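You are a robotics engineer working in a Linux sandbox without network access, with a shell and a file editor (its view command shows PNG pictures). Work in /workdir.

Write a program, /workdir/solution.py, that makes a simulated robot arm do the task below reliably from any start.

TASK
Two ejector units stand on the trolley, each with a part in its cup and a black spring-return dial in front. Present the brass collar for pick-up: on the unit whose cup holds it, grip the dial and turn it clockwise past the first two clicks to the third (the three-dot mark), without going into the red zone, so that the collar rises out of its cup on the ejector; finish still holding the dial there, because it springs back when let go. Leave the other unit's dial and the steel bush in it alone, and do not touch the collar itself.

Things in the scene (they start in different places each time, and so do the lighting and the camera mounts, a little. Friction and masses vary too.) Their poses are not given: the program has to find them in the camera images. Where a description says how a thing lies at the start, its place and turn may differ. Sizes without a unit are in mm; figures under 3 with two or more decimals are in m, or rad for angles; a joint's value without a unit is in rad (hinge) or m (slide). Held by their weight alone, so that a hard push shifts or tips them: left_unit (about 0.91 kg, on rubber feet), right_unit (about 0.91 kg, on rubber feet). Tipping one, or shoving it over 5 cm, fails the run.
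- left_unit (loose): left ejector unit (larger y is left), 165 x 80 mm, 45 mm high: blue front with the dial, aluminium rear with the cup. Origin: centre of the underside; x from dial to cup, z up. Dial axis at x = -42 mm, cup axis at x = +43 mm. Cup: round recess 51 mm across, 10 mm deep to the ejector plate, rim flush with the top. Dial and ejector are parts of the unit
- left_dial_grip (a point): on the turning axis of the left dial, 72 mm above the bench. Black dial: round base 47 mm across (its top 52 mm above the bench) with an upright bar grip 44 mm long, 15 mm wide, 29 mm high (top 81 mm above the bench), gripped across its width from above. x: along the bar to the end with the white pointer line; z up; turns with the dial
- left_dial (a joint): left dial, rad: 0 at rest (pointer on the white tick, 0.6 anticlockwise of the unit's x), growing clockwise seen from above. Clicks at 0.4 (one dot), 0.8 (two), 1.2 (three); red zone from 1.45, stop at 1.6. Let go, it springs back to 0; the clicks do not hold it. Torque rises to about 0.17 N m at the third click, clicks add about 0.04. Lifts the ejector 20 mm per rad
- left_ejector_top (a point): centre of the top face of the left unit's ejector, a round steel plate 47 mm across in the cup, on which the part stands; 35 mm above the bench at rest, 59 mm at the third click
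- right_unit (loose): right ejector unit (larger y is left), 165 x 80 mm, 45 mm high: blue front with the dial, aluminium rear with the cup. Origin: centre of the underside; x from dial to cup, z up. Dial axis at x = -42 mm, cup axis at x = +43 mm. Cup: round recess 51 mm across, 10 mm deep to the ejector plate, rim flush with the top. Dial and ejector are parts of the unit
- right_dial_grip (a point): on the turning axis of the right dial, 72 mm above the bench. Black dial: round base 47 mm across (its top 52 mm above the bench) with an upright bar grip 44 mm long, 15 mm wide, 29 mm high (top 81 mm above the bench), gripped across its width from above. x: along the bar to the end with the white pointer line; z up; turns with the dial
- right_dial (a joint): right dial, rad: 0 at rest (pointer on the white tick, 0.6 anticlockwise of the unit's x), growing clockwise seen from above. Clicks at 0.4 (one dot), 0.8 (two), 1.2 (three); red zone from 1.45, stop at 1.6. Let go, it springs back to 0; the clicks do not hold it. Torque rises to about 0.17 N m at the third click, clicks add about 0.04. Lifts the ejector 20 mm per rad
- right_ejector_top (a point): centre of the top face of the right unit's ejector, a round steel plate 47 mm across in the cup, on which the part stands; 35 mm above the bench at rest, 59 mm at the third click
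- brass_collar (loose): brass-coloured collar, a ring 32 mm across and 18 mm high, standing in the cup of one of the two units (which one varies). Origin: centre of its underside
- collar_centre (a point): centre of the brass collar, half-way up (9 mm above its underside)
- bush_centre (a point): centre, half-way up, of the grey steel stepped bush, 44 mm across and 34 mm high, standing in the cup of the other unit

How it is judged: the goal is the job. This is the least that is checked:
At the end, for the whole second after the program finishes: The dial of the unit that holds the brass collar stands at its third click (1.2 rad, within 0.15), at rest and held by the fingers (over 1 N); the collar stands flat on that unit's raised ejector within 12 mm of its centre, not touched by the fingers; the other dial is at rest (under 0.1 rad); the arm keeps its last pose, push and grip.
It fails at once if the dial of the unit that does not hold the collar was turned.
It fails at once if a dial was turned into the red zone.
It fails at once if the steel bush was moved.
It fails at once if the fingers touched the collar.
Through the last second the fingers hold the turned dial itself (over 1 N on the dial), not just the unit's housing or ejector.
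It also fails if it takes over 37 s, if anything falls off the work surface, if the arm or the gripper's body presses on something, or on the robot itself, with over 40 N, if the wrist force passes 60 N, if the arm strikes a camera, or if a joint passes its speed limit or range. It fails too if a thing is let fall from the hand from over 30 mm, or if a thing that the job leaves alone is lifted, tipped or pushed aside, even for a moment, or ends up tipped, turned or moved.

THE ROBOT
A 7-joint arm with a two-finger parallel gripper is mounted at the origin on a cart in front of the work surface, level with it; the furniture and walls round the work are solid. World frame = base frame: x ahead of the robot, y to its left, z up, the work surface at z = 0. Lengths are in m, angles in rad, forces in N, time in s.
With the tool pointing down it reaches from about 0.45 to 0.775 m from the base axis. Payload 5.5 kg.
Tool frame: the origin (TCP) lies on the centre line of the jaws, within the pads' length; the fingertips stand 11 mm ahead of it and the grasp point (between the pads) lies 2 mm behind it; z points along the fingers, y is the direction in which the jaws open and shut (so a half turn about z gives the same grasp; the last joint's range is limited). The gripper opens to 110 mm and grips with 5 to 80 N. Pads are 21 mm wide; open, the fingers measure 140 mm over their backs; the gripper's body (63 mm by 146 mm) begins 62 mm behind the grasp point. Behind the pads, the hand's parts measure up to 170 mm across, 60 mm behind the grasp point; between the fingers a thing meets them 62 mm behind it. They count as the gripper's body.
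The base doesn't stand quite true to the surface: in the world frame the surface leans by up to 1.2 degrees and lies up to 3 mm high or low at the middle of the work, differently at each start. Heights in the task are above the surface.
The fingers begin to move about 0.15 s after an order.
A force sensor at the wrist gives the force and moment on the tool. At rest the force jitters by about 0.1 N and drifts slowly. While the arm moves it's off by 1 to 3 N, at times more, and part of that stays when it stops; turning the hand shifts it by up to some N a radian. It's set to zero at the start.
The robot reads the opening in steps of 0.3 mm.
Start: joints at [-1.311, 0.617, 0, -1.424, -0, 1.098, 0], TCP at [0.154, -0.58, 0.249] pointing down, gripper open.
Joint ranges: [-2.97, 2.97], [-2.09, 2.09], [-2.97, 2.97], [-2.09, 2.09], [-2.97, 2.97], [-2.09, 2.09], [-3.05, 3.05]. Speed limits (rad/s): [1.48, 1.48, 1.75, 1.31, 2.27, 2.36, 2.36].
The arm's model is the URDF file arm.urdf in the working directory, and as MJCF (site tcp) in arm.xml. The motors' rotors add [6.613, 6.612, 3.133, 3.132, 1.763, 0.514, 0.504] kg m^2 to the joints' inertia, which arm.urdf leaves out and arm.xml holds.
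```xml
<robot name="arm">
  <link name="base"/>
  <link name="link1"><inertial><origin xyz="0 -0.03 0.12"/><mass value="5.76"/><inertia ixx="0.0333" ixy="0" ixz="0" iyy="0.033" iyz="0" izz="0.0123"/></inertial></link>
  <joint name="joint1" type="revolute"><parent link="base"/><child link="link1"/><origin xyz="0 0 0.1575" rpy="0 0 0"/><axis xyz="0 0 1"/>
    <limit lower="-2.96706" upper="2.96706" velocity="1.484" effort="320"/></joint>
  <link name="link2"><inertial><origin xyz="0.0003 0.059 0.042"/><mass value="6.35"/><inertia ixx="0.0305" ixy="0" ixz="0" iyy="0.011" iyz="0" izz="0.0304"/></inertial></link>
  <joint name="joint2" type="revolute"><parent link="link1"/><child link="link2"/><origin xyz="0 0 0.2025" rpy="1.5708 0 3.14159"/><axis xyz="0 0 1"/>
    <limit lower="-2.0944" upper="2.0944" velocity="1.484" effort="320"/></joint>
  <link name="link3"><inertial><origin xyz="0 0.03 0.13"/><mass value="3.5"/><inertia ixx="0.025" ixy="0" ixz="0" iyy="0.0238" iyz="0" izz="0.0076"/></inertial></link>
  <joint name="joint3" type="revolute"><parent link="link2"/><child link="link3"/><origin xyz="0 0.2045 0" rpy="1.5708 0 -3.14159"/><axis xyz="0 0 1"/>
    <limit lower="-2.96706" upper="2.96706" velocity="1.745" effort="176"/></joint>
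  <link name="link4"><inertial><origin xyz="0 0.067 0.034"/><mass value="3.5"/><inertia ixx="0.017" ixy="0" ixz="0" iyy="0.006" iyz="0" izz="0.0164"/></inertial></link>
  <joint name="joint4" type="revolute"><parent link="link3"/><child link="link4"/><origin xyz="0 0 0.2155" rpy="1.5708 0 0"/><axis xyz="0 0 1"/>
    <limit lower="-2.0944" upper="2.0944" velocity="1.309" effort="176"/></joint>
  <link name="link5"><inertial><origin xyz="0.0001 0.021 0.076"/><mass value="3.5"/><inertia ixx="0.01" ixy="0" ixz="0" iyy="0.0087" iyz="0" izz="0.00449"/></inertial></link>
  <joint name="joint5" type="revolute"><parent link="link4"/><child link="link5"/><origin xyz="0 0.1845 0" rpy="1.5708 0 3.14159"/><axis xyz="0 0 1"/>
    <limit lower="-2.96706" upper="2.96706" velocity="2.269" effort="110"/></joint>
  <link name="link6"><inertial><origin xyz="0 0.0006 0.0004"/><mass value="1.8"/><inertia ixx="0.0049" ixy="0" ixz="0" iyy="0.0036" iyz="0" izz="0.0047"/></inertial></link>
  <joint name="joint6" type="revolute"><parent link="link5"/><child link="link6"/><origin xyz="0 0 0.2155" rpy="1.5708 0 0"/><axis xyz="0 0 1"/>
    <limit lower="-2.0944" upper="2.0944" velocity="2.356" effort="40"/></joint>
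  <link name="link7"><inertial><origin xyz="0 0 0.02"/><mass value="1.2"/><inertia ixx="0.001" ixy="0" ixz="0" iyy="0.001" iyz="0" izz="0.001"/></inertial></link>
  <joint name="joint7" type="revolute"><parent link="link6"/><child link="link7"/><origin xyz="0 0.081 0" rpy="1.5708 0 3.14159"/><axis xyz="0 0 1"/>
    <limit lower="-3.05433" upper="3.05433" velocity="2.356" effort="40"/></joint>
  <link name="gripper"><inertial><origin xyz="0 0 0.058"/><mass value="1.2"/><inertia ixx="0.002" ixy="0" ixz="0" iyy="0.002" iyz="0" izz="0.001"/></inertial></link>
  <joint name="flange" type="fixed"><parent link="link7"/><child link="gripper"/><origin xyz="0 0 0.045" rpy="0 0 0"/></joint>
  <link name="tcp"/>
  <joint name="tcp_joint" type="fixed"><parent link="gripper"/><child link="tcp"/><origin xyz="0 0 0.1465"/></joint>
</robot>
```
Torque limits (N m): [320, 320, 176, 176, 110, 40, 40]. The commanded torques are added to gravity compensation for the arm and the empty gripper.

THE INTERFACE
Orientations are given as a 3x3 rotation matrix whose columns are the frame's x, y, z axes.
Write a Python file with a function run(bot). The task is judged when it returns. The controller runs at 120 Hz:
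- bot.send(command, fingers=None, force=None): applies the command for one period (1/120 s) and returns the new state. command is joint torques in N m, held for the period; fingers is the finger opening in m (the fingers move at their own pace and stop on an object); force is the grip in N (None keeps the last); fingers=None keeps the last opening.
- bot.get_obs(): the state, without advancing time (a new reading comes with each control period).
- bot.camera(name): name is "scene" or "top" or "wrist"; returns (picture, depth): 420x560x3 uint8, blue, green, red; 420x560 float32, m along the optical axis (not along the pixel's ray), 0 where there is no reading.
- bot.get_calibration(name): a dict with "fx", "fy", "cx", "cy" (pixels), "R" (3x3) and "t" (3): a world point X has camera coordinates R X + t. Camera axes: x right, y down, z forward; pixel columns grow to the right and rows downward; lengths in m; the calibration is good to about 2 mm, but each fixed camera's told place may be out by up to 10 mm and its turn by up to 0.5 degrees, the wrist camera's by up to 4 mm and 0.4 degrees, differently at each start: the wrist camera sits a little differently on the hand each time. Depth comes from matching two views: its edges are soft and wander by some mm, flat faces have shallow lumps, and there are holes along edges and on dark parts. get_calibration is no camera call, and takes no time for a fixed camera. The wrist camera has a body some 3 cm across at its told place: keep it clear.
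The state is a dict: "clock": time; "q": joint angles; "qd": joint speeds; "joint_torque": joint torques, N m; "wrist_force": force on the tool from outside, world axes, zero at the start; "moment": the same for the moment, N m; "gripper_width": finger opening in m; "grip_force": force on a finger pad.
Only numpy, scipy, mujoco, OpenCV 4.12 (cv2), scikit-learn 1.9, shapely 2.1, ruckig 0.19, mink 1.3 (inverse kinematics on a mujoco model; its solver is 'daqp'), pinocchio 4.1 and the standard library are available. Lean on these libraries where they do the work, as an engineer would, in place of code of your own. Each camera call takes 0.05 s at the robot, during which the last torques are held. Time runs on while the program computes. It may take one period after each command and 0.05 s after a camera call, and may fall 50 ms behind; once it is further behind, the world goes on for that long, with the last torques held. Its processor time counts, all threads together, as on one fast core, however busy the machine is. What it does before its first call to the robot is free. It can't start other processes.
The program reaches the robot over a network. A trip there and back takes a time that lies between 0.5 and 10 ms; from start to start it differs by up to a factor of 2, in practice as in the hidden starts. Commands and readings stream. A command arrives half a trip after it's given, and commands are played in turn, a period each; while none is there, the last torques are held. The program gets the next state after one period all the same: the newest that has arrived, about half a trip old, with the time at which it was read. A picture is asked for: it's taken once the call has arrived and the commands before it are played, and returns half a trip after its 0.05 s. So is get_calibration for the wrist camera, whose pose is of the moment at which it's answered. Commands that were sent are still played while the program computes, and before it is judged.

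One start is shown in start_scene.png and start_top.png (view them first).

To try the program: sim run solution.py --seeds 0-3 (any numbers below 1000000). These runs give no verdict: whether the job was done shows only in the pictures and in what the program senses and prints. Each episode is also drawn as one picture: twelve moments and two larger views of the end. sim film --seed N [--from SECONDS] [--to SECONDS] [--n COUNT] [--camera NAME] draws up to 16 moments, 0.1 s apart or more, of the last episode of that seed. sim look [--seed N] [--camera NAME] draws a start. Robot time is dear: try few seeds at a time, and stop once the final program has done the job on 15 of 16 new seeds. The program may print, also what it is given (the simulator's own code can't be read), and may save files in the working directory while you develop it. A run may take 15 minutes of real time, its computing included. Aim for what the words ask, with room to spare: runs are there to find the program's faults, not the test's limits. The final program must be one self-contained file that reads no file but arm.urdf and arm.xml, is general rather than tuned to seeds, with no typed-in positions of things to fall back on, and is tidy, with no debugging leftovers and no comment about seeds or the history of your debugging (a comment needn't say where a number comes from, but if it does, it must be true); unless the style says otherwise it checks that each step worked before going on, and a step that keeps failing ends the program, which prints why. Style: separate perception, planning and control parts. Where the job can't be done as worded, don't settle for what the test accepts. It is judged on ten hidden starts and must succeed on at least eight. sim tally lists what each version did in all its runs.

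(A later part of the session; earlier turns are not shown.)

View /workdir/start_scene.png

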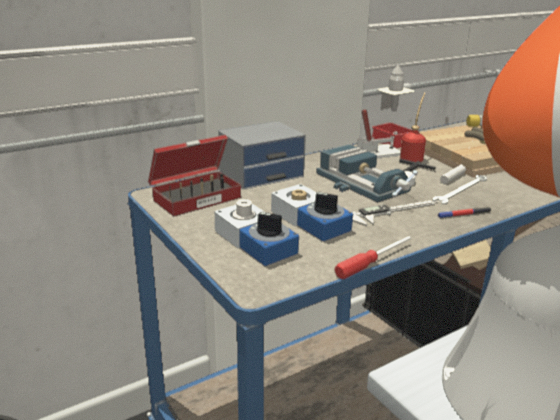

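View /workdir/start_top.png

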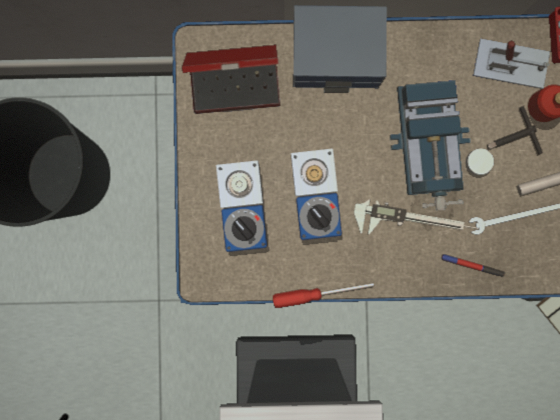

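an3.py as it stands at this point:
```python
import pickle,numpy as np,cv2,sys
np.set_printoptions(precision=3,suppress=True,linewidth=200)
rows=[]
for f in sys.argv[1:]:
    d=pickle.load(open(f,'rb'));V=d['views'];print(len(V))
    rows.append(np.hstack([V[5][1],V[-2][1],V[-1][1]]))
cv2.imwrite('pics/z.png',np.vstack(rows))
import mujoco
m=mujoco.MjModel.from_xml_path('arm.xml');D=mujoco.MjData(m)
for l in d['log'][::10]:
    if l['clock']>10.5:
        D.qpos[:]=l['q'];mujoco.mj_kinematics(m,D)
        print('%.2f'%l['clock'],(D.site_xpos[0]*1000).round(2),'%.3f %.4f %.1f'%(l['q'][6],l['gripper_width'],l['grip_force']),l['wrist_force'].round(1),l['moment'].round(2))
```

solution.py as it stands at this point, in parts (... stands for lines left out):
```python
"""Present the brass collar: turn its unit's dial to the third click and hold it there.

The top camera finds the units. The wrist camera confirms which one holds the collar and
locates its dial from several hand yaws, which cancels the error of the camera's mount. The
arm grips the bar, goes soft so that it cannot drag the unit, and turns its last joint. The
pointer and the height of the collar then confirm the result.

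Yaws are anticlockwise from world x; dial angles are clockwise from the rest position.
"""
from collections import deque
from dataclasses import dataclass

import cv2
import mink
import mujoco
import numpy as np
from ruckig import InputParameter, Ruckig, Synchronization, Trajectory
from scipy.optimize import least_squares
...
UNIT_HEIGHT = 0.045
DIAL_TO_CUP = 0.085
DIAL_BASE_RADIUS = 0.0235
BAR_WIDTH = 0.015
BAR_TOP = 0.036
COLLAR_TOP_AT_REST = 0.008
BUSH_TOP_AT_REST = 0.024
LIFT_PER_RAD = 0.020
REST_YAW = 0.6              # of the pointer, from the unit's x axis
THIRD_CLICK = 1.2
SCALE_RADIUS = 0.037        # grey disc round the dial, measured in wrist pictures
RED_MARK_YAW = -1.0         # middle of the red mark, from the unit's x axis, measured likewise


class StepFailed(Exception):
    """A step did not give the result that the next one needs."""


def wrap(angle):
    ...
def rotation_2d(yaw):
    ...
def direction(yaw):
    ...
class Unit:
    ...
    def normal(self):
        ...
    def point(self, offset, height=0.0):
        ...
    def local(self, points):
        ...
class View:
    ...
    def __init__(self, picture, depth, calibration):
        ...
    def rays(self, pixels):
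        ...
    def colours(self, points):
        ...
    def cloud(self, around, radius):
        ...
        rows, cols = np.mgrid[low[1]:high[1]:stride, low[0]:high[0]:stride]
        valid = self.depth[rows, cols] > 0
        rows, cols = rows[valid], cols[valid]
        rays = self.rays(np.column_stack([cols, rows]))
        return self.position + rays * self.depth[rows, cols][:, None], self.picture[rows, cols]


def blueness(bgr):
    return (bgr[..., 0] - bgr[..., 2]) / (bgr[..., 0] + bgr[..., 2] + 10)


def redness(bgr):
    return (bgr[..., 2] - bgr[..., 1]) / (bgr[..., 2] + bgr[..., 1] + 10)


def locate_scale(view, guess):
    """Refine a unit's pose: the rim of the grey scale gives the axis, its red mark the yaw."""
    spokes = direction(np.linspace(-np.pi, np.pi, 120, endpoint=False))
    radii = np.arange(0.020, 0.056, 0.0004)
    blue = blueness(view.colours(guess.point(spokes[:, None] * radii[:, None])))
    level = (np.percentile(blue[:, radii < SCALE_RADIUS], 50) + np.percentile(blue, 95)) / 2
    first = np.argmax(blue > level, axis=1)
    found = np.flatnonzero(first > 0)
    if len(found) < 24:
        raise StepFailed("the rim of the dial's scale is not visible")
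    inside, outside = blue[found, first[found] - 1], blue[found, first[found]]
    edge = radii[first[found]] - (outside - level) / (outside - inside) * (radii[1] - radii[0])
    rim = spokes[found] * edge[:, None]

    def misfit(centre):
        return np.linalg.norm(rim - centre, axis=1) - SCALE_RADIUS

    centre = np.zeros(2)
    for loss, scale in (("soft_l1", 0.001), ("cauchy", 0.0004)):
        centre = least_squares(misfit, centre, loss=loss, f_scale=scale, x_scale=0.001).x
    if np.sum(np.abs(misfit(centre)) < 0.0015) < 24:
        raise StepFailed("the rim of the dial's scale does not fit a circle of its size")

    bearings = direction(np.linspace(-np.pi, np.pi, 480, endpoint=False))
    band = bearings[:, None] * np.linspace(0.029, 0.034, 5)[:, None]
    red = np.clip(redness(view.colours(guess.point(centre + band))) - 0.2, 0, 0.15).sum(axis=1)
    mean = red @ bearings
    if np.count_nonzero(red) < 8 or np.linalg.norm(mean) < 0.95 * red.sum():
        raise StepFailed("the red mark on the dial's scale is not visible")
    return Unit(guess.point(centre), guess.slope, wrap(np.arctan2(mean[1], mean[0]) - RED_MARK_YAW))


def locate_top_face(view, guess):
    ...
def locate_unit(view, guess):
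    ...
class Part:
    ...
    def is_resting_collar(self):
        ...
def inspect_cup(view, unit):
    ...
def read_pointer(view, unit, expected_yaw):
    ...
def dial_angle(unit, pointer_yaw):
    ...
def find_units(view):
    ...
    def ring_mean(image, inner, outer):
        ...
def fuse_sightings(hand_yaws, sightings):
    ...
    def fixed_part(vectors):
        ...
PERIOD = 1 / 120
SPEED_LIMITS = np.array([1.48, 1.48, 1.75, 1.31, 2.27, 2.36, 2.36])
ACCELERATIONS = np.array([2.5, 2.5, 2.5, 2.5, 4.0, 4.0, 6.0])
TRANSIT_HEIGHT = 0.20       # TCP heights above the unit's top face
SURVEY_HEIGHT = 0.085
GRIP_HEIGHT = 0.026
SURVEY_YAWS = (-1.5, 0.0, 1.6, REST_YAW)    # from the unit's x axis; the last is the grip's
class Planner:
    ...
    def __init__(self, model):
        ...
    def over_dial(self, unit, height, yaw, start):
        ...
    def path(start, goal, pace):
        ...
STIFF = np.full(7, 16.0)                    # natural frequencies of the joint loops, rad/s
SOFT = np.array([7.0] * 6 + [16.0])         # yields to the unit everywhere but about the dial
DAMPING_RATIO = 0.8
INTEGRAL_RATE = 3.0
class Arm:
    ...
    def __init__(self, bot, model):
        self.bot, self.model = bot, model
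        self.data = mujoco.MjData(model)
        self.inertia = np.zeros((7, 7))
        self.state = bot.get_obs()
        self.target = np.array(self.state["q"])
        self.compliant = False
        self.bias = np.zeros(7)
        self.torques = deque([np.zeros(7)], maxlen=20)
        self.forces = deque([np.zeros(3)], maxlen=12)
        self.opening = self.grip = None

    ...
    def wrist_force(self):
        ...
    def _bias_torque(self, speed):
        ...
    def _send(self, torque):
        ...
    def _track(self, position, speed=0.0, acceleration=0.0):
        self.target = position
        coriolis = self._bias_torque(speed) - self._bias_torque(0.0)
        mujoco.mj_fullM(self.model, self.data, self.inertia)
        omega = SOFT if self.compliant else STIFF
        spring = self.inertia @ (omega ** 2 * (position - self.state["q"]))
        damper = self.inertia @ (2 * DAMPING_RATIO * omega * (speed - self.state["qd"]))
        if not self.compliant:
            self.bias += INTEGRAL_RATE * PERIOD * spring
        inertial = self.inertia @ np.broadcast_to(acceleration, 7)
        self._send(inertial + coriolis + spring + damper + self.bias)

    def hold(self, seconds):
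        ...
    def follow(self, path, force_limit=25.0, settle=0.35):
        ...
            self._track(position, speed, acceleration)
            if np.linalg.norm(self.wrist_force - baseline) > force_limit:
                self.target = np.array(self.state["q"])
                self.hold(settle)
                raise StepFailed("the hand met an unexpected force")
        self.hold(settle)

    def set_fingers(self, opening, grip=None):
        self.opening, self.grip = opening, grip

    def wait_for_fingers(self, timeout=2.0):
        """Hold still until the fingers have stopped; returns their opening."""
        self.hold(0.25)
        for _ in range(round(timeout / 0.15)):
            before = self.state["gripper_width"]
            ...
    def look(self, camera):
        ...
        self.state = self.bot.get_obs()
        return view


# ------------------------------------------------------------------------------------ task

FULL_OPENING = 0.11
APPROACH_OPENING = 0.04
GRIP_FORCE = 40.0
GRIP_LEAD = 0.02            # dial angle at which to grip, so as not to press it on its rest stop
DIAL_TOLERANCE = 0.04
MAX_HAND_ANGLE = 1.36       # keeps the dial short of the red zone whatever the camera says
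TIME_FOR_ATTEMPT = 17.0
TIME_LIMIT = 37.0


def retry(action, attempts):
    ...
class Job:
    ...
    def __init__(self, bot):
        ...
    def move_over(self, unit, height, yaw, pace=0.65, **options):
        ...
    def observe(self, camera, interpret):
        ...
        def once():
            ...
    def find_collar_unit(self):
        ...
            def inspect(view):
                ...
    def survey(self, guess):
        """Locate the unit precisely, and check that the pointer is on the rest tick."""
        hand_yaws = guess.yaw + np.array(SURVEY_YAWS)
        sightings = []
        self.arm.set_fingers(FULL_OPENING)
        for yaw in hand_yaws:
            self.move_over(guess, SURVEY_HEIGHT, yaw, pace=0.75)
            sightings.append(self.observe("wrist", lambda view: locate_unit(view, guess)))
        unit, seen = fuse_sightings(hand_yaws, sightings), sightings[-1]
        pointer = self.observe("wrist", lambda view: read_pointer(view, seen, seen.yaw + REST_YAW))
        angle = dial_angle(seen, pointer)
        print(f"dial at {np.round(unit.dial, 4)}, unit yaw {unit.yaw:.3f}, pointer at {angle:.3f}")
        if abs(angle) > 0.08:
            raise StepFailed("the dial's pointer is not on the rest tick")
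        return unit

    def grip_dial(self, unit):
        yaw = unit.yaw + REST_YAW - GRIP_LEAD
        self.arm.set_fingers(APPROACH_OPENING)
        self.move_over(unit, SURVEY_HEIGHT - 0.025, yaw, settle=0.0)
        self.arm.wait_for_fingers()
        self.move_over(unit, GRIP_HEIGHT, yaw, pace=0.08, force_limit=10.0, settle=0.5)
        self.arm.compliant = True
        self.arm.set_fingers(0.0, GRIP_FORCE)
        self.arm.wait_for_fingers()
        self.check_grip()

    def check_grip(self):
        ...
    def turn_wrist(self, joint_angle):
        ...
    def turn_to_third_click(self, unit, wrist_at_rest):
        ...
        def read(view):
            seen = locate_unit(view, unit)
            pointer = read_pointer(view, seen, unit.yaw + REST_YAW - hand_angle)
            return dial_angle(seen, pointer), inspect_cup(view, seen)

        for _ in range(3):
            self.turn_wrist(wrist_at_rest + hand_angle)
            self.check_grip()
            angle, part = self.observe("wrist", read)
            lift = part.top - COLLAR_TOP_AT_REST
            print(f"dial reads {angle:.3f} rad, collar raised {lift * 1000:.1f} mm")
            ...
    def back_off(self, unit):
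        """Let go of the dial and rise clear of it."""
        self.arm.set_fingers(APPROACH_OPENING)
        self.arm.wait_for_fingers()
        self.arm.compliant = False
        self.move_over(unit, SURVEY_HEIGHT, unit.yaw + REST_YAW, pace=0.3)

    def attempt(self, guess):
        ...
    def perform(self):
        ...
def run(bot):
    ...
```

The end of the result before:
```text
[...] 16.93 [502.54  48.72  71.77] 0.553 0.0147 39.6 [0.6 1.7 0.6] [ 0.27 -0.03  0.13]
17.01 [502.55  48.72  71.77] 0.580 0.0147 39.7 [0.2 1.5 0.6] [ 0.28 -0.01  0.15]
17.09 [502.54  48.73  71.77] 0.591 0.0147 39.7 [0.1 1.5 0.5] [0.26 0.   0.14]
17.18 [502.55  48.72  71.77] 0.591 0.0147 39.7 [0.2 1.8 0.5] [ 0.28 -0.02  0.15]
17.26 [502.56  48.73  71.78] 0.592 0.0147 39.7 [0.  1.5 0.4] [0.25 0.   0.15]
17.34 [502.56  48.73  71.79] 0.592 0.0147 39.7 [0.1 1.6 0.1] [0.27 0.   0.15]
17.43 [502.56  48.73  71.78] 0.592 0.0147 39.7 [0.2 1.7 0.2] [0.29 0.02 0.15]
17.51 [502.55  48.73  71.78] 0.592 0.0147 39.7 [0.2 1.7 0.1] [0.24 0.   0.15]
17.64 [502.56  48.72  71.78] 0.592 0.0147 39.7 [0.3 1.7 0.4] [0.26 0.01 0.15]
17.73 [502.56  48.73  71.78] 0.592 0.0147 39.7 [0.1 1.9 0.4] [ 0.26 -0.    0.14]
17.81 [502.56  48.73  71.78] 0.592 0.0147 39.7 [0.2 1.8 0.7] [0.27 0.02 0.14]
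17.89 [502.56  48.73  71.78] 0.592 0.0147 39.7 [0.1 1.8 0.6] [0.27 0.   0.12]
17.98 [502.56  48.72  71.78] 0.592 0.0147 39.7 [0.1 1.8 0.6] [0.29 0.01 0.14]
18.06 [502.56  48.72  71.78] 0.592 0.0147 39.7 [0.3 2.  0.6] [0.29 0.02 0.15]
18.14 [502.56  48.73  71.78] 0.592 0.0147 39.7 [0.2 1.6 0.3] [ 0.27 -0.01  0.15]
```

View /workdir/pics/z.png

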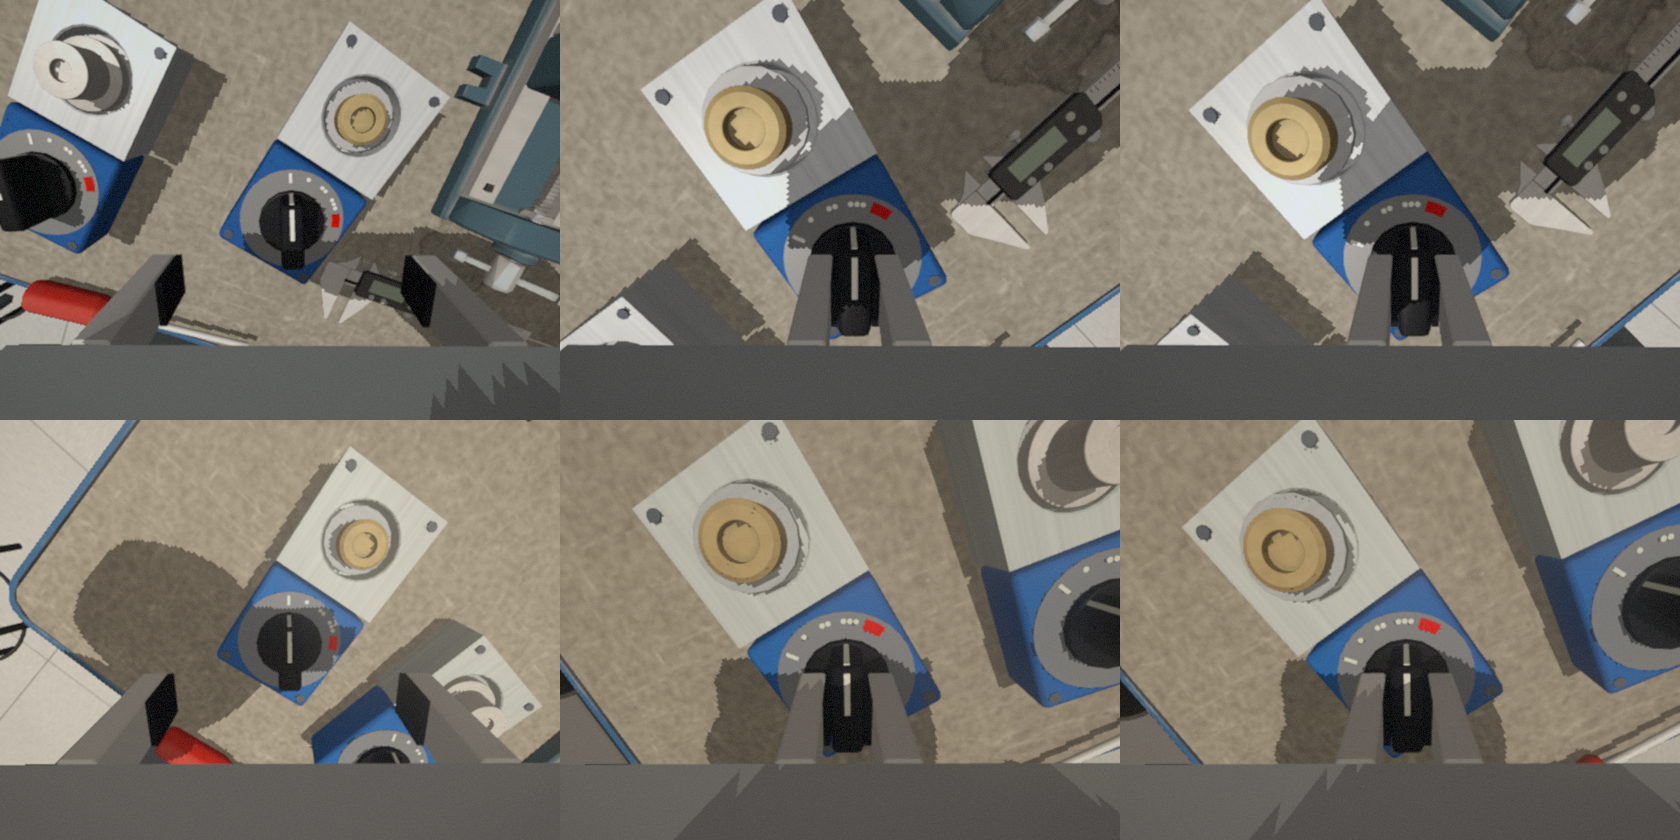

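```bash
cd /workdir; cat > an4.py <<'E'
import pickle,time,numpy as np,cv2,sys
from solution import *
np.set_printoptions(precision=4,suppress=True,linewidth=200)
def edge_yaw(v,u):
    out=[]
    R=rotation_2d(u.yaw)
    for kind in 'LRB':
        s=np.linspace(.05,.115,60) if kind!='B' else np.linspace(-.03,.03,60);w=np.linspace(-.005,.005,51)
        S,W=np.meshgrid(s,w,indexing='ij')
        g={'L':np.dstack([S,W+.04]),'R':np.dstack([S,-W-.04]),'B':np.dstack([W+.1245,-S])}[kind]
        c=v.colours(u.point(g@R.T)).mean(2);gr=-np.gradient(cv2.GaussianBlur(c,(0,0),1.5),axis=1);e=w[gr.argmax(1)]
        p=np.polyfit(s,e,1);k=abs(np.polyval(p,s)-e)<.0006
        if k.mean()>.8 and c.min()>0: p=np.polyfit(s[k],e[k],1);out.append(u.yaw+(p[0] if kind!='R' else -p[0]))
        else: out.append(np.nan)
    return np.array(out)
if __name__=='__main__':
  for f in sys.argv[1:]:
    d=pickle.load(open(f,'rb'));V=d['views'];g=find_units(View(*V[0][1:4]))[0];print(f,g)
    for n,im,z,c,o in V[1:]:
        v=View(im,z,c)
        try:
            u=locate_unit(v,g);g=u
            hy=o['q'][0]-o['q'][6]
            try:p=read_pointer(v,u,u.yaw+.6 if o['gripper_width']>.02 else hy)
            except StepFailed:p=np.nan
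            print('%.1f hand %.3f'%(o['clock'],hy),u.dial,'yaw %.3f'%u.yaw,edge_yaw(v,u),'ptr-.6 %.3f dial %.3f'%(p-.6,dial_angle(u,p)),'top %.1f'%(1000*inspect_cup(v,u).top))
        except StepFailed as e: print(o['clock'],e); cv2.imwrite('pics/fail.png',cv2.resize(im,None,fx=2,fy=2))
E
python an4.py data/r_00.pkl data/r_01.pkl
```

View /workdir/pics/fail.png

```text
data/r_00.pkl Unit(dial=array([ 0.5221, -0.1001,  0.045 ]), slope=array([0., 0.]), yaw=np.float64(-0.20585355584090514))
3.2 hand -0.206 [ 0.5119 -0.1038  0.0405] yaw -0.210 [-0.1799 -0.1853 -0.1815] ptr-.6 -0.190 dial -0.021 top 8.8
5.1 hand -1.698 [ 0.5133 -0.1019  0.0404] yaw -0.154 [    nan -0.1818 -0.1829] ptr-.6 -0.176 dial 0.021 top 8.9
7.0 hand -0.197 [ 0.5119 -0.1038  0.0404] yaw -0.219 [-0.1802 -0.1855 -0.1815] ptr-.6 -0.180 dial -0.039 top 8.9
8.9 hand 1.403 [ 0.5148 -0.1059  0.0403] yaw -0.188 [-0.186      nan -0.1821] ptr-.6 -0.185 dial -0.003 top 8.7
10.5 hand 0.402 [ 0.5126 -0.1052  0.0404] yaw -0.218 [-0.1821 -0.187  -0.1813] ptr-.6 -0.176 dial -0.042 top 8.9
10.6 hand 0.402 [ 0.5126 -0.1053  0.0404] yaw -0.214 [-0.1822 -0.187  -0.1814] ptr-.6 -0.176 dial -0.038 top 8.8
16.1667 the red mark on the dial's scale is not visible
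17.1 hand -0.864 [ 0.5129 -0.1001  0.0405] yaw -0.267 [-0.2479 -0.2552 -0.2536] ptr-.6 -1.470 dial 1.203 top 33.2
data/r_01.pkl Unit(dial=array([0.4963, 0.0597, 0.045 ]), slope=array([0., 0.]), yaw=np.float64(0.16151311126116896))
3.5 hand 0.162 [0.5014 0.0491 0.0456] yaw 0.168 [0.1791 0.1783 0.1799] ptr-.6 0.188 dial -0.020 top 8.8
5.4 hand -1.328 [0.505  0.0478 0.0455] yaw 0.198 [   nan 0.1821 0.1799] ptr-.6 0.193 dial 0.005 top 8.8
7.2 hand 0.173 [0.5015 0.0489 0.0457] yaw 0.167 [0.1831 0.1782 0.1804] ptr-.6 0.187 dial -0.020 top 8.8
9.1 hand 1.773 [0.5006 0.0453 0.0455] yaw 0.169 [0.1804    nan 0.1803] ptr-.6 0.191 dial -0.022 top 8.9
10.7 hand 0.772 [0.5004 0.0479 0.0456] yaw 0.163 [0.1797 0.1757 0.1808] ptr-.6 0.183 dial -0.020 top 8.9
10.9 hand 0.772 [0.5004 0.0479 0.0455] yaw 0.163 [0.1802 0.1761 0.1802] ptr-.6 0.177 dial -0.014 top 8.8
16.4417 the red mark on the dial's scale is not visible
16.6 hand -0.420 [0.5031 0.0512 0.0455] yaw 0.115 [0.1321    nan    nan] ptr-.6 -1.003 dial 1.118 top 31.4
17.6 hand -0.500 [0.5033 0.0512 0.0456] yaw 0.115 [0.1331 0.1277    nan] ptr-.6 -1.081 dial 1.196 top 33.1
```

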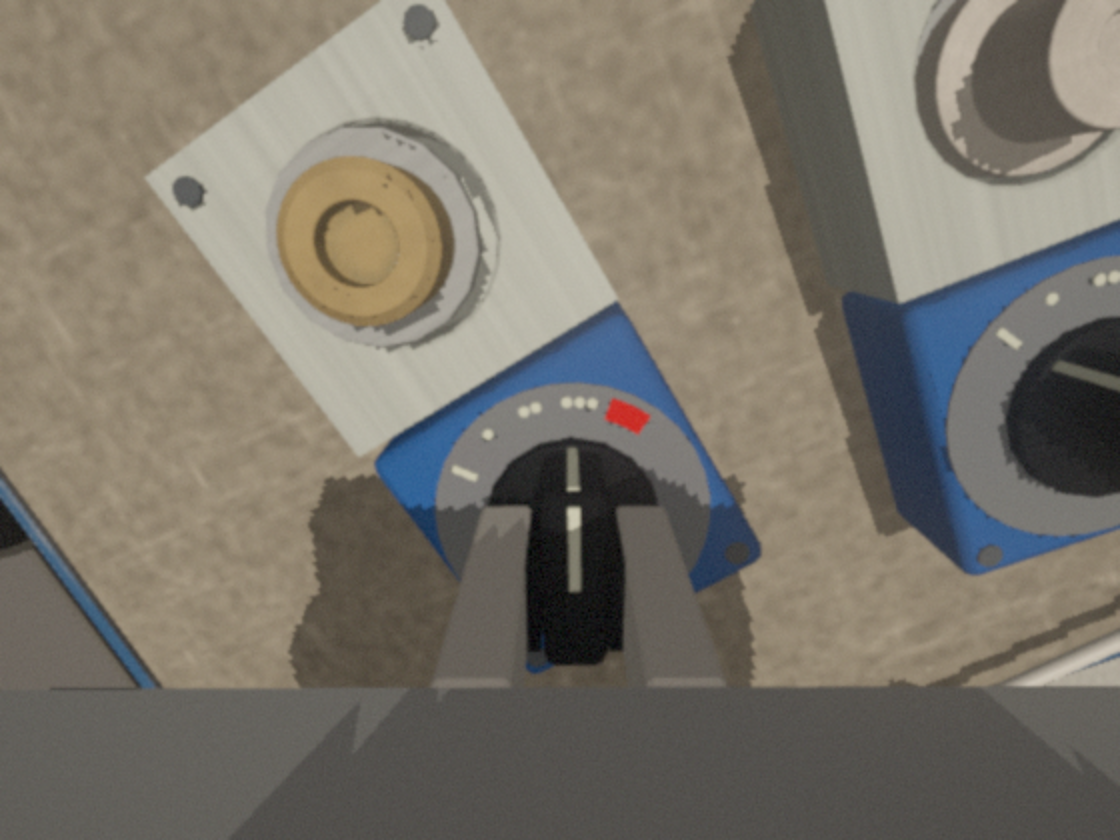

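```bash
cd /workdir; python - <<'E'
s=open('solution.py').read()
def rep(a,b):
    global s
    assert s.count(a)==1,a
    s=s.replace(a,b)
rep("""arm grips the bar, goes soft so that it cannot drag the unit, and turns its last joint. The
pointer and the height of the collar then confirm the result.""","""arm goes soft so as not to drag the unit, grips the bar, presses the unit onto its feet so that
the dial's torque cannot twist it, and turns the last joint. The pointer and the height of the
collar then confirm the result.""")
rep("RED_MARK_YAW = -1.0         #","RED_MARK_YAW = -1.01        #")
rep("""def blueness(bgr):
    return (bgr[..., 0] - bgr[..., 2]) / (bgr[..., 0] + bgr[..., 2] + 10)


def redness(bgr):
    return (bgr[..., 2] - bgr[..., 1]) / (bgr[..., 2] + bgr[..., 1] + 10)
""",'''def contrast(first, second):
    """Difference of two channels, unaffected by shade and damped where they are only noise."""
    return (first - second) / np.maximum(first + second, 80)


def blueness(bgr):
    return contrast(bgr[..., 0], bgr[..., 2])


def redness(bgr):
    return contrast(bgr[..., 2], bgr[..., 1])
''')
rep("""    mean = red @ bearings
    if np.count_nonzero(red) < 8 or np.linalg.norm(mean) < 0.95 * red.sum():
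        raise StepFailed("the red mark on the dial's scale is not visible")
""","""    on_mark = bearings @ (red @ bearings) > np.cos(0.5) * np.linalg.norm(red @ bearings)
    if red[on_mark].sum() < max(3.0, 0.7 * red.sum()):
        raise StepFailed("the red mark on the dial's scale is not visible")
    mean = red[on_mark] @ bearings[on_mark]
""")
rep("angle = dial_angle(seen, pointer)\n        print(f\"dial at","angle = dial_angle(unit, pointer)\n        print(f\"dial at")
rep("""        self.bias = np.zeros(7)
""","""        self.bias = np.zeros(7)
        self.push = 0.0
""")
rep("""        self._send(inertial + coriolis + spring + damper + self.bias)
""","""        jacobian = np.zeros((3, 7))
        mujoco.mj_jacSite(self.model, self.data, jacobian, None, self.tcp.id)
        pushing = jacobian.T @ self.tcp.xmat.reshape(3, 3)[:, 2] * self.push
        self._send(inertial + coriolis + spring + damper + self.bias + pushing)
""")
rep("""        self.inertia = np.zeros((7, 7))
""","""        self.tcp = self.data.site("tcp")
        self.inertia = np.zeros((7, 7))
""")
rep("""    def set_fingers(self, opening, grip=None):
        self.opening, self.grip = opening, grip
""",'''    def press(self, force, seconds=0.5):
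        """Ramp the push along the fingers to a force."""
        for self.push in np.linspace(self.push, force, round(seconds / PERIOD)):
            self._track(self.target)
        self.hold(0.2)

    def set_fingers(self, opening):
        self.opening = opening

    def close_fingers(self, grip, speed=0.04):
        """Close slowly, so that the pads do not strike what they meet."""
        self.grip = grip
        for self.opening in np.append(np.arange(self.opening, 0, -speed * PERIOD), 0.0):
            self._track(self.target)
''')
rep("""        self.arm.set_fingers(0.0, GRIP_FORCE)
        self.arm.wait_for_fingers()
        self.check_grip()
""","""        self.arm.close_fingers(GRIP_FORCE)
        self.arm.wait_for_fingers()
        self.check_grip()
        unloaded = self.arm.wrist_force[2]
        self.arm.press(PRESS_FORCE)
        if self.arm.wrist_force[2] - unloaded < PRESS_FORCE / 2:
            raise StepFailed("the fingers slip on the bar")
""")
rep("GRIP_FORCE = 40.0\nGRIP_LEAD = 0.02            #","GRIP_FORCE = 50.0\nPRESS_FORCE = 18.0\nGRIP_LEAD = 0.015           #")
rep("APPROACH_OPENING = 0.04","APPROACH_OPENING = 0.035")
rep('''        """Let go of the dial and rise clear of it."""
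''','''        """Let go of the dial and rise clear of it."""
        self.arm.press(0.0)
''')
rep("return dial_angle(seen, pointer), inspect_cup(view, seen)","return dial_angle(seen, pointer), inspect_cup(view, seen), wrap(seen.yaw - unit.yaw)")
rep("angle, part = self.observe","angle, part, twist = self.observe")
rep("""            print(f"dial reads {angle:.3f} rad, collar raised {lift * 1000:.1f} mm")""","""            print(f"dial at {angle:.3f} rad, collar up {lift * 1000:.1f} mm, "
                  f"unit twisted {twist:.3f} rad")""")
open('solution.py','w').write(s)
E
python an4.py data/r_00.pkl data/r_01.pkl;cat solution.py devtail.py > dev.py; sim run dev.py --seeds 2-3;  python an4.py data/r_02.pkl data/r_03.pkl; python an3.py data/r_02.pkl data/r_03.pkl | tail -70
```

```text
data/r_00.pkl Unit(dial=array([ 0.5221, -0.1001,  0.045 ]), slope=array([0., 0.]), yaw=np.float64(-0.19585988375515218))
3.2 hand -0.206 [ 0.512  -0.1039  0.0404] yaw -0.200 [-0.1804 -0.1841 -0.1814] ptr-.6 -0.189 dial -0.011 top 8.8
5.1 hand -1.698 [ 0.5133 -0.1019  0.0404] yaw -0.146 [    nan -0.1815 -0.1826] ptr-.6 -0.176 dial 0.031 top 8.9
7.0 hand -0.197 [ 0.5117 -0.1037  0.0403] yaw -0.195 [-0.1795 -0.1852 -0.1838] ptr-.6 -0.179 dial -0.016 top 8.9
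8.9 hand 1.403 [ 0.5148 -0.1059  0.0404] yaw -0.178 [-0.1842     nan -0.1802] ptr-.6 -0.185 dial 0.006 top 8.7
10.5 hand 0.402 [ 0.5126 -0.1052  0.0404] yaw -0.196 [-0.1827 -0.1864 -0.1801] ptr-.6 -0.176 dial -0.021 top 8.9
10.6 hand 0.402 [ 0.5125 -0.1053  0.0404] yaw -0.195 [-0.1817 -0.1876 -0.1814] ptr-.6 -0.176 dial -0.019 top 8.8
16.2 hand -0.774 [ 0.5127 -0.1003  0.0404] yaw -0.255 [-0.2481 -0.2554     nan] ptr-.6 -1.381 dial 1.126 top 31.6
17.1 hand -0.864 [ 0.5129 -0.1001  0.0406] yaw -0.254 [-0.2466 -0.2541 -0.2505] ptr-.6 -1.470 dial 1.216 top 33.2
data/r_01.pkl Unit(dial=array([0.4963, 0.0597, 0.045 ]), slope=array([0., 0.]), yaw=np.float64(0.17151251992568461))
3.5 hand 0.162 [0.5014 0.0491 0.0456] yaw 0.177 [0.179  0.1778 0.1818] ptr-.6 0.189 dial -0.011 top 8.8
5.4 hand -1.328 [0.505  0.0478 0.0456] yaw 0.207 [   nan 0.184  0.1794] ptr-.6 0.192 dial 0.015 top 8.8
7.2 hand 0.173 [0.5015 0.0489 0.0457] yaw 0.177 [0.1836 0.178  0.1791] ptr-.6 0.187 dial -0.010 top 8.8
9.1 hand 1.773 [0.5006 0.0453 0.0456] yaw 0.179 [0.1796    nan 0.1828] ptr-.6 0.191 dial -0.012 top 8.9
10.7 hand 0.772 [0.5004 0.0479 0.0456] yaw 0.174 [0.1791 0.1776 0.1788] ptr-.6 0.182 dial -0.009 top 8.9
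10.9 hand 0.772 [0.5004 0.0479 0.0456] yaw 0.174 [0.1794 0.175  0.1801] ptr-.6 0.177 dial -0.003 top 8.8
16.4 hand -0.420 [0.5031 0.0512 0.0456] yaw 0.127 [0.1335 0.1269    nan] ptr-.6 -1.004 dial 1.131 top 31.5
16.6 hand -0.420 [0.5031 0.0512 0.0455] yaw 0.127 [0.1316 0.1271    nan] ptr-.6 -1.003 dial 1.130 top 31.5
17.6 hand -0.500 [0.5033 0.0512 0.0456] yaw 0.128 [0.1319 0.1268    nan] ptr-.6 -1.080 dial 1.208 top 33.0
seed 2: ran (19.67 s, 0.17 s of it while the program computed)
  peaks (forces smoothed over 0.04 s; joint_speed as a share of its limit): {'wrist_N': 25.07, 'joint_speed': 0.75}
  printed:
    cup: 57% brass, top 8.8 mm above the rim
    dial at [ 0.514  -0.1037  0.0403], unit yaw -0.179, pointer at 0.002
    dial at 1.186 rad, collar up 24.6 mm, unit twisted -0.008 rad
    holding the dial at the third click with the collar raised
    data/r_03.pkl
seed 3: ran (20.01 s, 0.22 s of it while the program computed)
  peaks (forces smoothed over 0.04 s; joint_speed as a share of its limit): {'wrist_N': 24.05, 'joint_speed': 0.75}
  printed:
    cup: 56% brass, top 8.8 mm above the rim
    dial at [ 0.4555 -0.018   0.041 ], unit yaw -0.134, pointer at 0.001
    dial at 1.185 rad, collar up 24.6 mm, unit twisted -0.006 rad
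    holding the dial at the third click with the collar raised
    data/r_02.pkl
seed 2 drawn, picture: /workdir/pics/film_6_2.png
seed 3 drawn, picture: /workdir/pics/film_6_3.png
2 run
data/r_02.pkl Unit(dial=array([ 0.456 , -0.0252,  0.045 ]), slope=array([0., 0.]), yaw=np.float64(-0.14658212947501514))
3.4 hand -0.147 [ 0.4567 -0.0183  0.0411] yaw -0.147 [-0.1325 -0.1405 -0.1367] ptr-.6 -0.131 dial -0.016 top 8.8
5.2 hand -1.635 [ 0.4554 -0.0192  0.0409] yaw -0.111 [    nan -0.1395 -0.137 ] ptr-.6 -0.131 dial 0.020 top 8.8
7.1 hand -0.134 [ 0.4565 -0.0188  0.041 ] yaw -0.139 [-0.1334 -0.1427 -0.1388] ptr-.6 -0.133 dial -0.006 top 8.9
9.0 hand 1.467 [ 0.4558 -0.017   0.041 ] yaw -0.135 [-0.1363     nan -0.1369] ptr-.6 -0.139 dial 0.004 top 8.8
10.6 hand 0.465 [ 0.4565 -0.0176  0.041 ] yaw -0.145 [-0.1436     nan -0.1357] ptr-.6 -0.133 dial -0.012 top 8.8
10.8 hand 0.465 [ 0.4565 -0.0177  0.041 ] yaw -0.145 [-0.1442     nan -0.1368] ptr-.6 -0.135 dial -0.010 top 8.8
18.0 hand -0.725 [ 0.4563 -0.0192  0.0408] yaw -0.140 [nan nan nan] ptr-.6 -1.324 dial 1.185 top 32.6
data/r_03.pkl Unit(dial=array([ 0.5221, -0.1001,  0.045 ]), slope=array([0., 0.]), yaw=np.float64(-0.19585988375515218))
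3.2 hand -0.196 [ 0.512  -0.104   0.0405] yaw -0.199 [-0.1794 -0.1835 -0.1824] ptr-.6 -0.188 dial -0.011 top 8.8
5.1 hand -1.687 [ 0.5133 -0.1019  0.0404] yaw -0.146 [    nan -0.1812 -0.1838] ptr-.6 -0.176 dial 0.030 top 8.9
7.0 hand -0.185 [ 0.5116 -0.1037  0.0403] yaw -0.192 [-0.1796 -0.1842 -0.1818] ptr-.6 -0.175 dial -0.017 top 8.9
8.9 hand 1.415 [ 0.5149 -0.1059  0.0403] yaw -0.183 [-0.1833     nan -0.1806] ptr-.6 -0.183 dial -0.000 top 8.7
10.5 hand 0.413 [ 0.5126 -0.1053  0.0404] yaw -0.196 [-0.1821 -0.1884 -0.1796] ptr-.6 -0.181 dial -0.015 top 8.9
10.6 hand 0.413 [ 0.5125 -0.1053  0.0404] yaw -0.196 [-0.1824 -0.1871 -0.1806] ptr-.6 -0.182 dial -0.014 top 8.8
17.8 hand -0.758 [ 0.512  -0.1029  0.0403] yaw -0.187 [-0.1799 -0.1874     nan] ptr-.6 -1.372 dial 1.186 top 32.6
12.55 [ 513.27 -103.87   66.31] -0.632 0.0350 0.0 [-0.2  0.1 -0. ] [-0.01  0.02 -0.  ]
12.63 [ 513.31 -103.88   66.31] -0.633 0.0350 0.0 [-0.   0.1  0.1] [0.   0.03 0.  ]
12.72 [ 513.32 -103.88   66.31] -0.633 0.0350 0.0 [-0.1  0.2  0.2] [-0.01  0.02  0.01]
12.80 [ 513.34 -103.88   66.33] -0.632 0.0350 0.0 [-0.   0.3  0.1] [-0.02  0.05 -0.  ]
12.88 [ 513.32 -103.87   66.33] -0.633 0.0350 0.0 [-0.2  0.3 -0. ] [-0.01  0.06 -0.  ]
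12.97 [ 513.31 -103.91   66.32] -0.632 0.0350 0.0 [-0.2 -0.   0. ] [-0.01  0.04 -0.  ]
13.05 [ 513.28 -103.91   66.31] -0.632 0.0350 0.0 [-0.1  0.5 -0. ] [-0.    0.04 -0.02]
13.13 [ 513.28 -103.91   66.32] -0.632 0.0350 0.0 [-0.2  0.2  0.2] [-0.01  0.03  0.  ]
13.22 [ 513.27 -103.89   66.31] -0.633 0.0350 0.0 [-0.2  0.2 -0.1] [-0.01  0.05  0.02]
13.30 [ 513.3  -103.85   66.34] -0.633 0.0329 0.0 [-0.3  0.3  0.3] [-0.02  0.04 -0.01]
13.38 [ 513.31 -103.83   66.34] -0.633 0.0297 0.0 [-0.3  0.   0.1] [-0.02  0.04 -0.  ]
13.47 [ 513.3  -103.81   66.33] -0.633 0.0262 0.0 [-0.4  0.1 -0. ] [-0.01  0.05  0.01]
13.55 [ 513.28 -103.78   66.33] -0.632 0.0231 0.0 [-0.3  0.2 -0. ] [-0.01  0.04  0.01]
13.63 [ 513.27 -103.75   66.31] -0.632 0.0196 0.0 [0.  0.1 0.2] [-0.01  0.05 -0.01]
13.72 [ 513.28 -103.76   66.31] -0.632 0.0164 0.0 [-0.1  0.1  0. ] [-0.03  0.04 -0.01]
13.80 [ 513.36 -103.87   66.33] -0.633 0.0147 49.8 [-0.2  0.7 -0.3] [0.07 0.05 0.09]
13.88 [ 513.37 -103.8    66.33] -0.633 0.0147 49.8 [-0.2  0.1  0.3] [-0.11  0.08  0.1 ]
13.97 [ 513.36 -103.81   66.33] -0.633 0.0147 49.8 [ 0.   0.2 -0.1] [-0.06  0.03  0.09]
14.05 [ 513.37 -103.81   66.33] -0.633 0.0147 49.8 [0.2 0.4 0.3] [-0.03  0.04  0.09]
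14.13 [ 513.36 -103.8    66.33] -0.633 0.0147 49.8 [0.1 0.1 0.2] [-0.05  0.04  0.11]
14.22 [ 513.36 -103.8    66.33] -0.633 0.0147 49.8 [ 0.1  0.3 -0.1] [-0.05  0.03  0.07]
14.30 [ 513.36 -103.81   66.33] -0.633 0.0147 49.8 [0.2 0.3 0.1] [-0.04  0.04  0.09]
14.38 [ 513.36 -103.81   66.32] -0.633 0.0147 49.8 [0.1 0.2 0.6] [-0.05  0.    0.09]
14.47 [ 513.36 -103.8    66.28] -0.633 0.0147 49.8 [-0.3  0.5  4.3] [-0.03  0.06  0.1 ]
14.55 [ 513.35 -103.8    66.24] -0.633 0.0147 49.8 [-0.2  0.4  7. ] [-0.05  0.03  0.09]
14.63 [ 513.36 -103.79   66.21] -0.633 0.0147 49.8 [-0.2  0.1 10.2] [-0.08  0.02  0.08]
14.72 [ 513.36 -103.8    66.18] -0.633 0.0147 49.8 [ 0.   0.3 13. ] [-0.03  0.03  0.08]
14.80 [ 513.36 -103.79   66.15] -0.633 0.0147 49.8 [-0.4  0.2 16. ] [-0.08  0.02  0.09]
14.88 [ 513.36 -103.79   66.13] -0.633 0.0147 49.8 [-0.6  0.1 18.2] [-0.09  0.03  0.1 ]
14.97 [ 513.36 -103.79   66.13] -0.633 0.0147 49.8 [-0.5  0.3 17.7] [-0.04  0.03  0.1 ]
15.05 [ 513.36 -103.78   66.13] -0.633 0.0147 49.8 [-0.3  0.2 17.8] [-0.08  0.01  0.09]
15.13 [ 513.36 -103.79   66.14] -0.630 0.0147 49.8 [-0.6  0.3 17.9] [-0.04  0.01  0.11]
15.22 [ 513.36 -103.78   66.13] -0.609 0.0147 49.8 [-0.4  0.5 17.2] [-0.09  0.04  0.12]
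15.30 [ 513.36 -103.78   66.14] -0.569 0.0147 49.8 [-0.9  0.4 18.1] [-0.05  0.04  0.15]
15.38 [ 513.36 -103.76   66.13] -0.520 0.0147 49.8 [-0.9  0.5 18.4] [-0.03  0.05  0.13]
15.47 [ 513.36 -103.76   66.14] -0.472 0.0147 49.8 [-1.   0.1 18.4] [0.01 0.02 0.14]
15.55 [ 513.36 -103.75   66.14] -0.423 0.0147 49.8 [-0.7  0.3 17.9] [-0.01  0.03  0.12]
15.63 [ 513.37 -103.73   66.14] -0.373 0.0147 49.8 [-0.8  0.2 18. ] [0.02 0.02 0.09]
15.72 [ 513.37 -103.72   66.13] -0.324 0.0147 49.8 [ 0.   0.1 18. ] [ 0.01 -0.02  0.08]
15.80 [ 513.38 -103.71   66.14] -0.275 0.0147 49.8 [-0.4  0.8 18.6] [0.02 0.04 0.12]
15.88 [ 513.38 -103.71   66.14] -0.226 0.0147 49.8 [-0.3  0.4 18.2] [0.04 0.   0.13]
15.97 [ 513.39 -103.7    66.13] -0.177 0.0147 49.8 [ 0.1 -0.7 18.1] [0.04 0.02 0.14]
16.05 [ 513.39 -103.68   66.14] -0.128 0.0147 49.8 [-0.5 -0.1 17.8] [ 0.04 -0.01  0.19]
16.13 [ 513.4  -103.68   66.14] -0.079 0.0147 49.8 [-1.1  0.  17.3] [ 0.04 -0.01  0.16]
16.22 [ 513.41 -103.67   66.14] -0.029 0.0147 49.8 [-0.6 -0.6 18.1] [0.07 0.01 0.14]
16.30 [ 513.41 -103.66   66.14] 0.020 0.0147 49.8 [-0.1  0.4 18.4] [ 0.08 -0.    0.13]
16.38 [ 513.42 -103.65   66.14] 0.069 0.0147 49.8 [-0.6 -0.7 18.2] [ 0.09 -0.03  0.1 ]
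16.47 [ 513.42 -103.64   66.14] 0.118 0.0147 49.8 [-0.4 -1.2 17.4] [ 0.12 -0.04  0.1 ]
16.55 [ 513.43 -103.64   66.14] 0.168 0.0147 49.8 [-0.4 -0.7 17.8] [ 0.14 -0.02  0.16]
16.63 [ 513.44 -103.63   66.14] 0.216 0.0147 49.8 [-1.2 -0.  17.8] [ 0.09 -0.01  0.17]
16.72 [ 513.45 -103.63   66.14] 0.265 0.0147 49.8 [-1.  -0.8 17.8] [ 0.13 -0.04  0.16]
16.80 [ 513.46 -103.63   66.14] 0.314 0.0147 49.8 [-1.2 -0.3 17.3] [ 0.17 -0.05  0.2 ]
16.88 [ 513.46 -103.62   66.14] 0.364 0.0147 49.8 [-0.9 -0.8 18.6] [ 0.16 -0.05  0.17]
16.97 [ 513.47 -103.6    66.14] 0.413 0.0147 49.8 [-0.  -0.6 17.4] [ 0.15 -0.04  0.15]
17.05 [ 513.48 -103.6    66.14] 0.462 0.0147 49.8 [-0.7 -0.1 18.1] [ 0.16 -0.05  0.15]
17.13 [ 513.49 -103.61   66.14] 0.509 0.0147 49.8 [-1.2 -0.2 17.3] [ 0.17 -0.04  0.14]
17.22 [ 513.5  -103.6    66.15] 0.539 0.0147 49.8 [-0.9 -0.1 17.6] [ 0.13 -0.04  0.15]
17.30 [ 513.5  -103.61   66.14] 0.550 0.0147 49.8 [-0.8 -0.3 18. ] [ 0.16 -0.08  0.15]
17.38 [ 513.49 -103.61   66.14] 0.551 0.0147 49.8 [-0.9 -0.2 17.8] [ 0.16 -0.05  0.15]
17.47 [ 513.49 -103.61   66.14] 0.551 0.0147 49.8 [-1.  -0.5 17.5] [ 0.16 -0.05  0.14]
17.55 [ 513.5  -103.6    66.14] 0.551 0.0147 49.8 [-0.8 -0.4 17.9] [ 0.12 -0.08  0.15]
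17.63 [ 513.5  -103.6    66.14] 0.551 0.0147 49.8 [-0.9 -0.5 17.7] [ 0.15 -0.05  0.15]
17.72 [ 513.5  -103.6    66.14] 0.551 0.0147 49.8 [-0.7 -0.4 17.9] [ 0.15 -0.06  0.15]
17.85 [ 513.5  -103.61   66.14] 0.551 0.0147 49.8 [-0.7 -0.4 17.8] [ 0.15 -0.05  0.15]
17.93 [ 513.5  -103.61   66.14] 0.551 0.0147 49.8 [-0.9 -0.3 17.9] [ 0.18 -0.06  0.14]
18.02 [ 513.5  -103.6    66.14] 0.551 0.0147 49.8 [-0.9 -0.6 17.9] [ 0.12 -0.06  0.14]
18.10 [ 513.49 -103.6    66.14] 0.551 0.0147 49.8 [-0.6 -0.2 17.7] [ 0.16 -0.07  0.16]
18.18 [ 513.5  -103.61   66.14] 0.551 0.0147 49.8 [-0.7 -0.2 17.6] [ 0.18 -0.09  0.16]
18.27 [ 513.5  -103.6    66.14] 0.551 0.0147 49.8 [-1.  -0.2 17.8] [ 0.14 -0.07  0.17]
18.35 [ 513.49 -103.6    66.14] 0.551 0.0147 49.8 [-0.6 -0.4 17.5] [ 0.16 -0.07  0.16]
```

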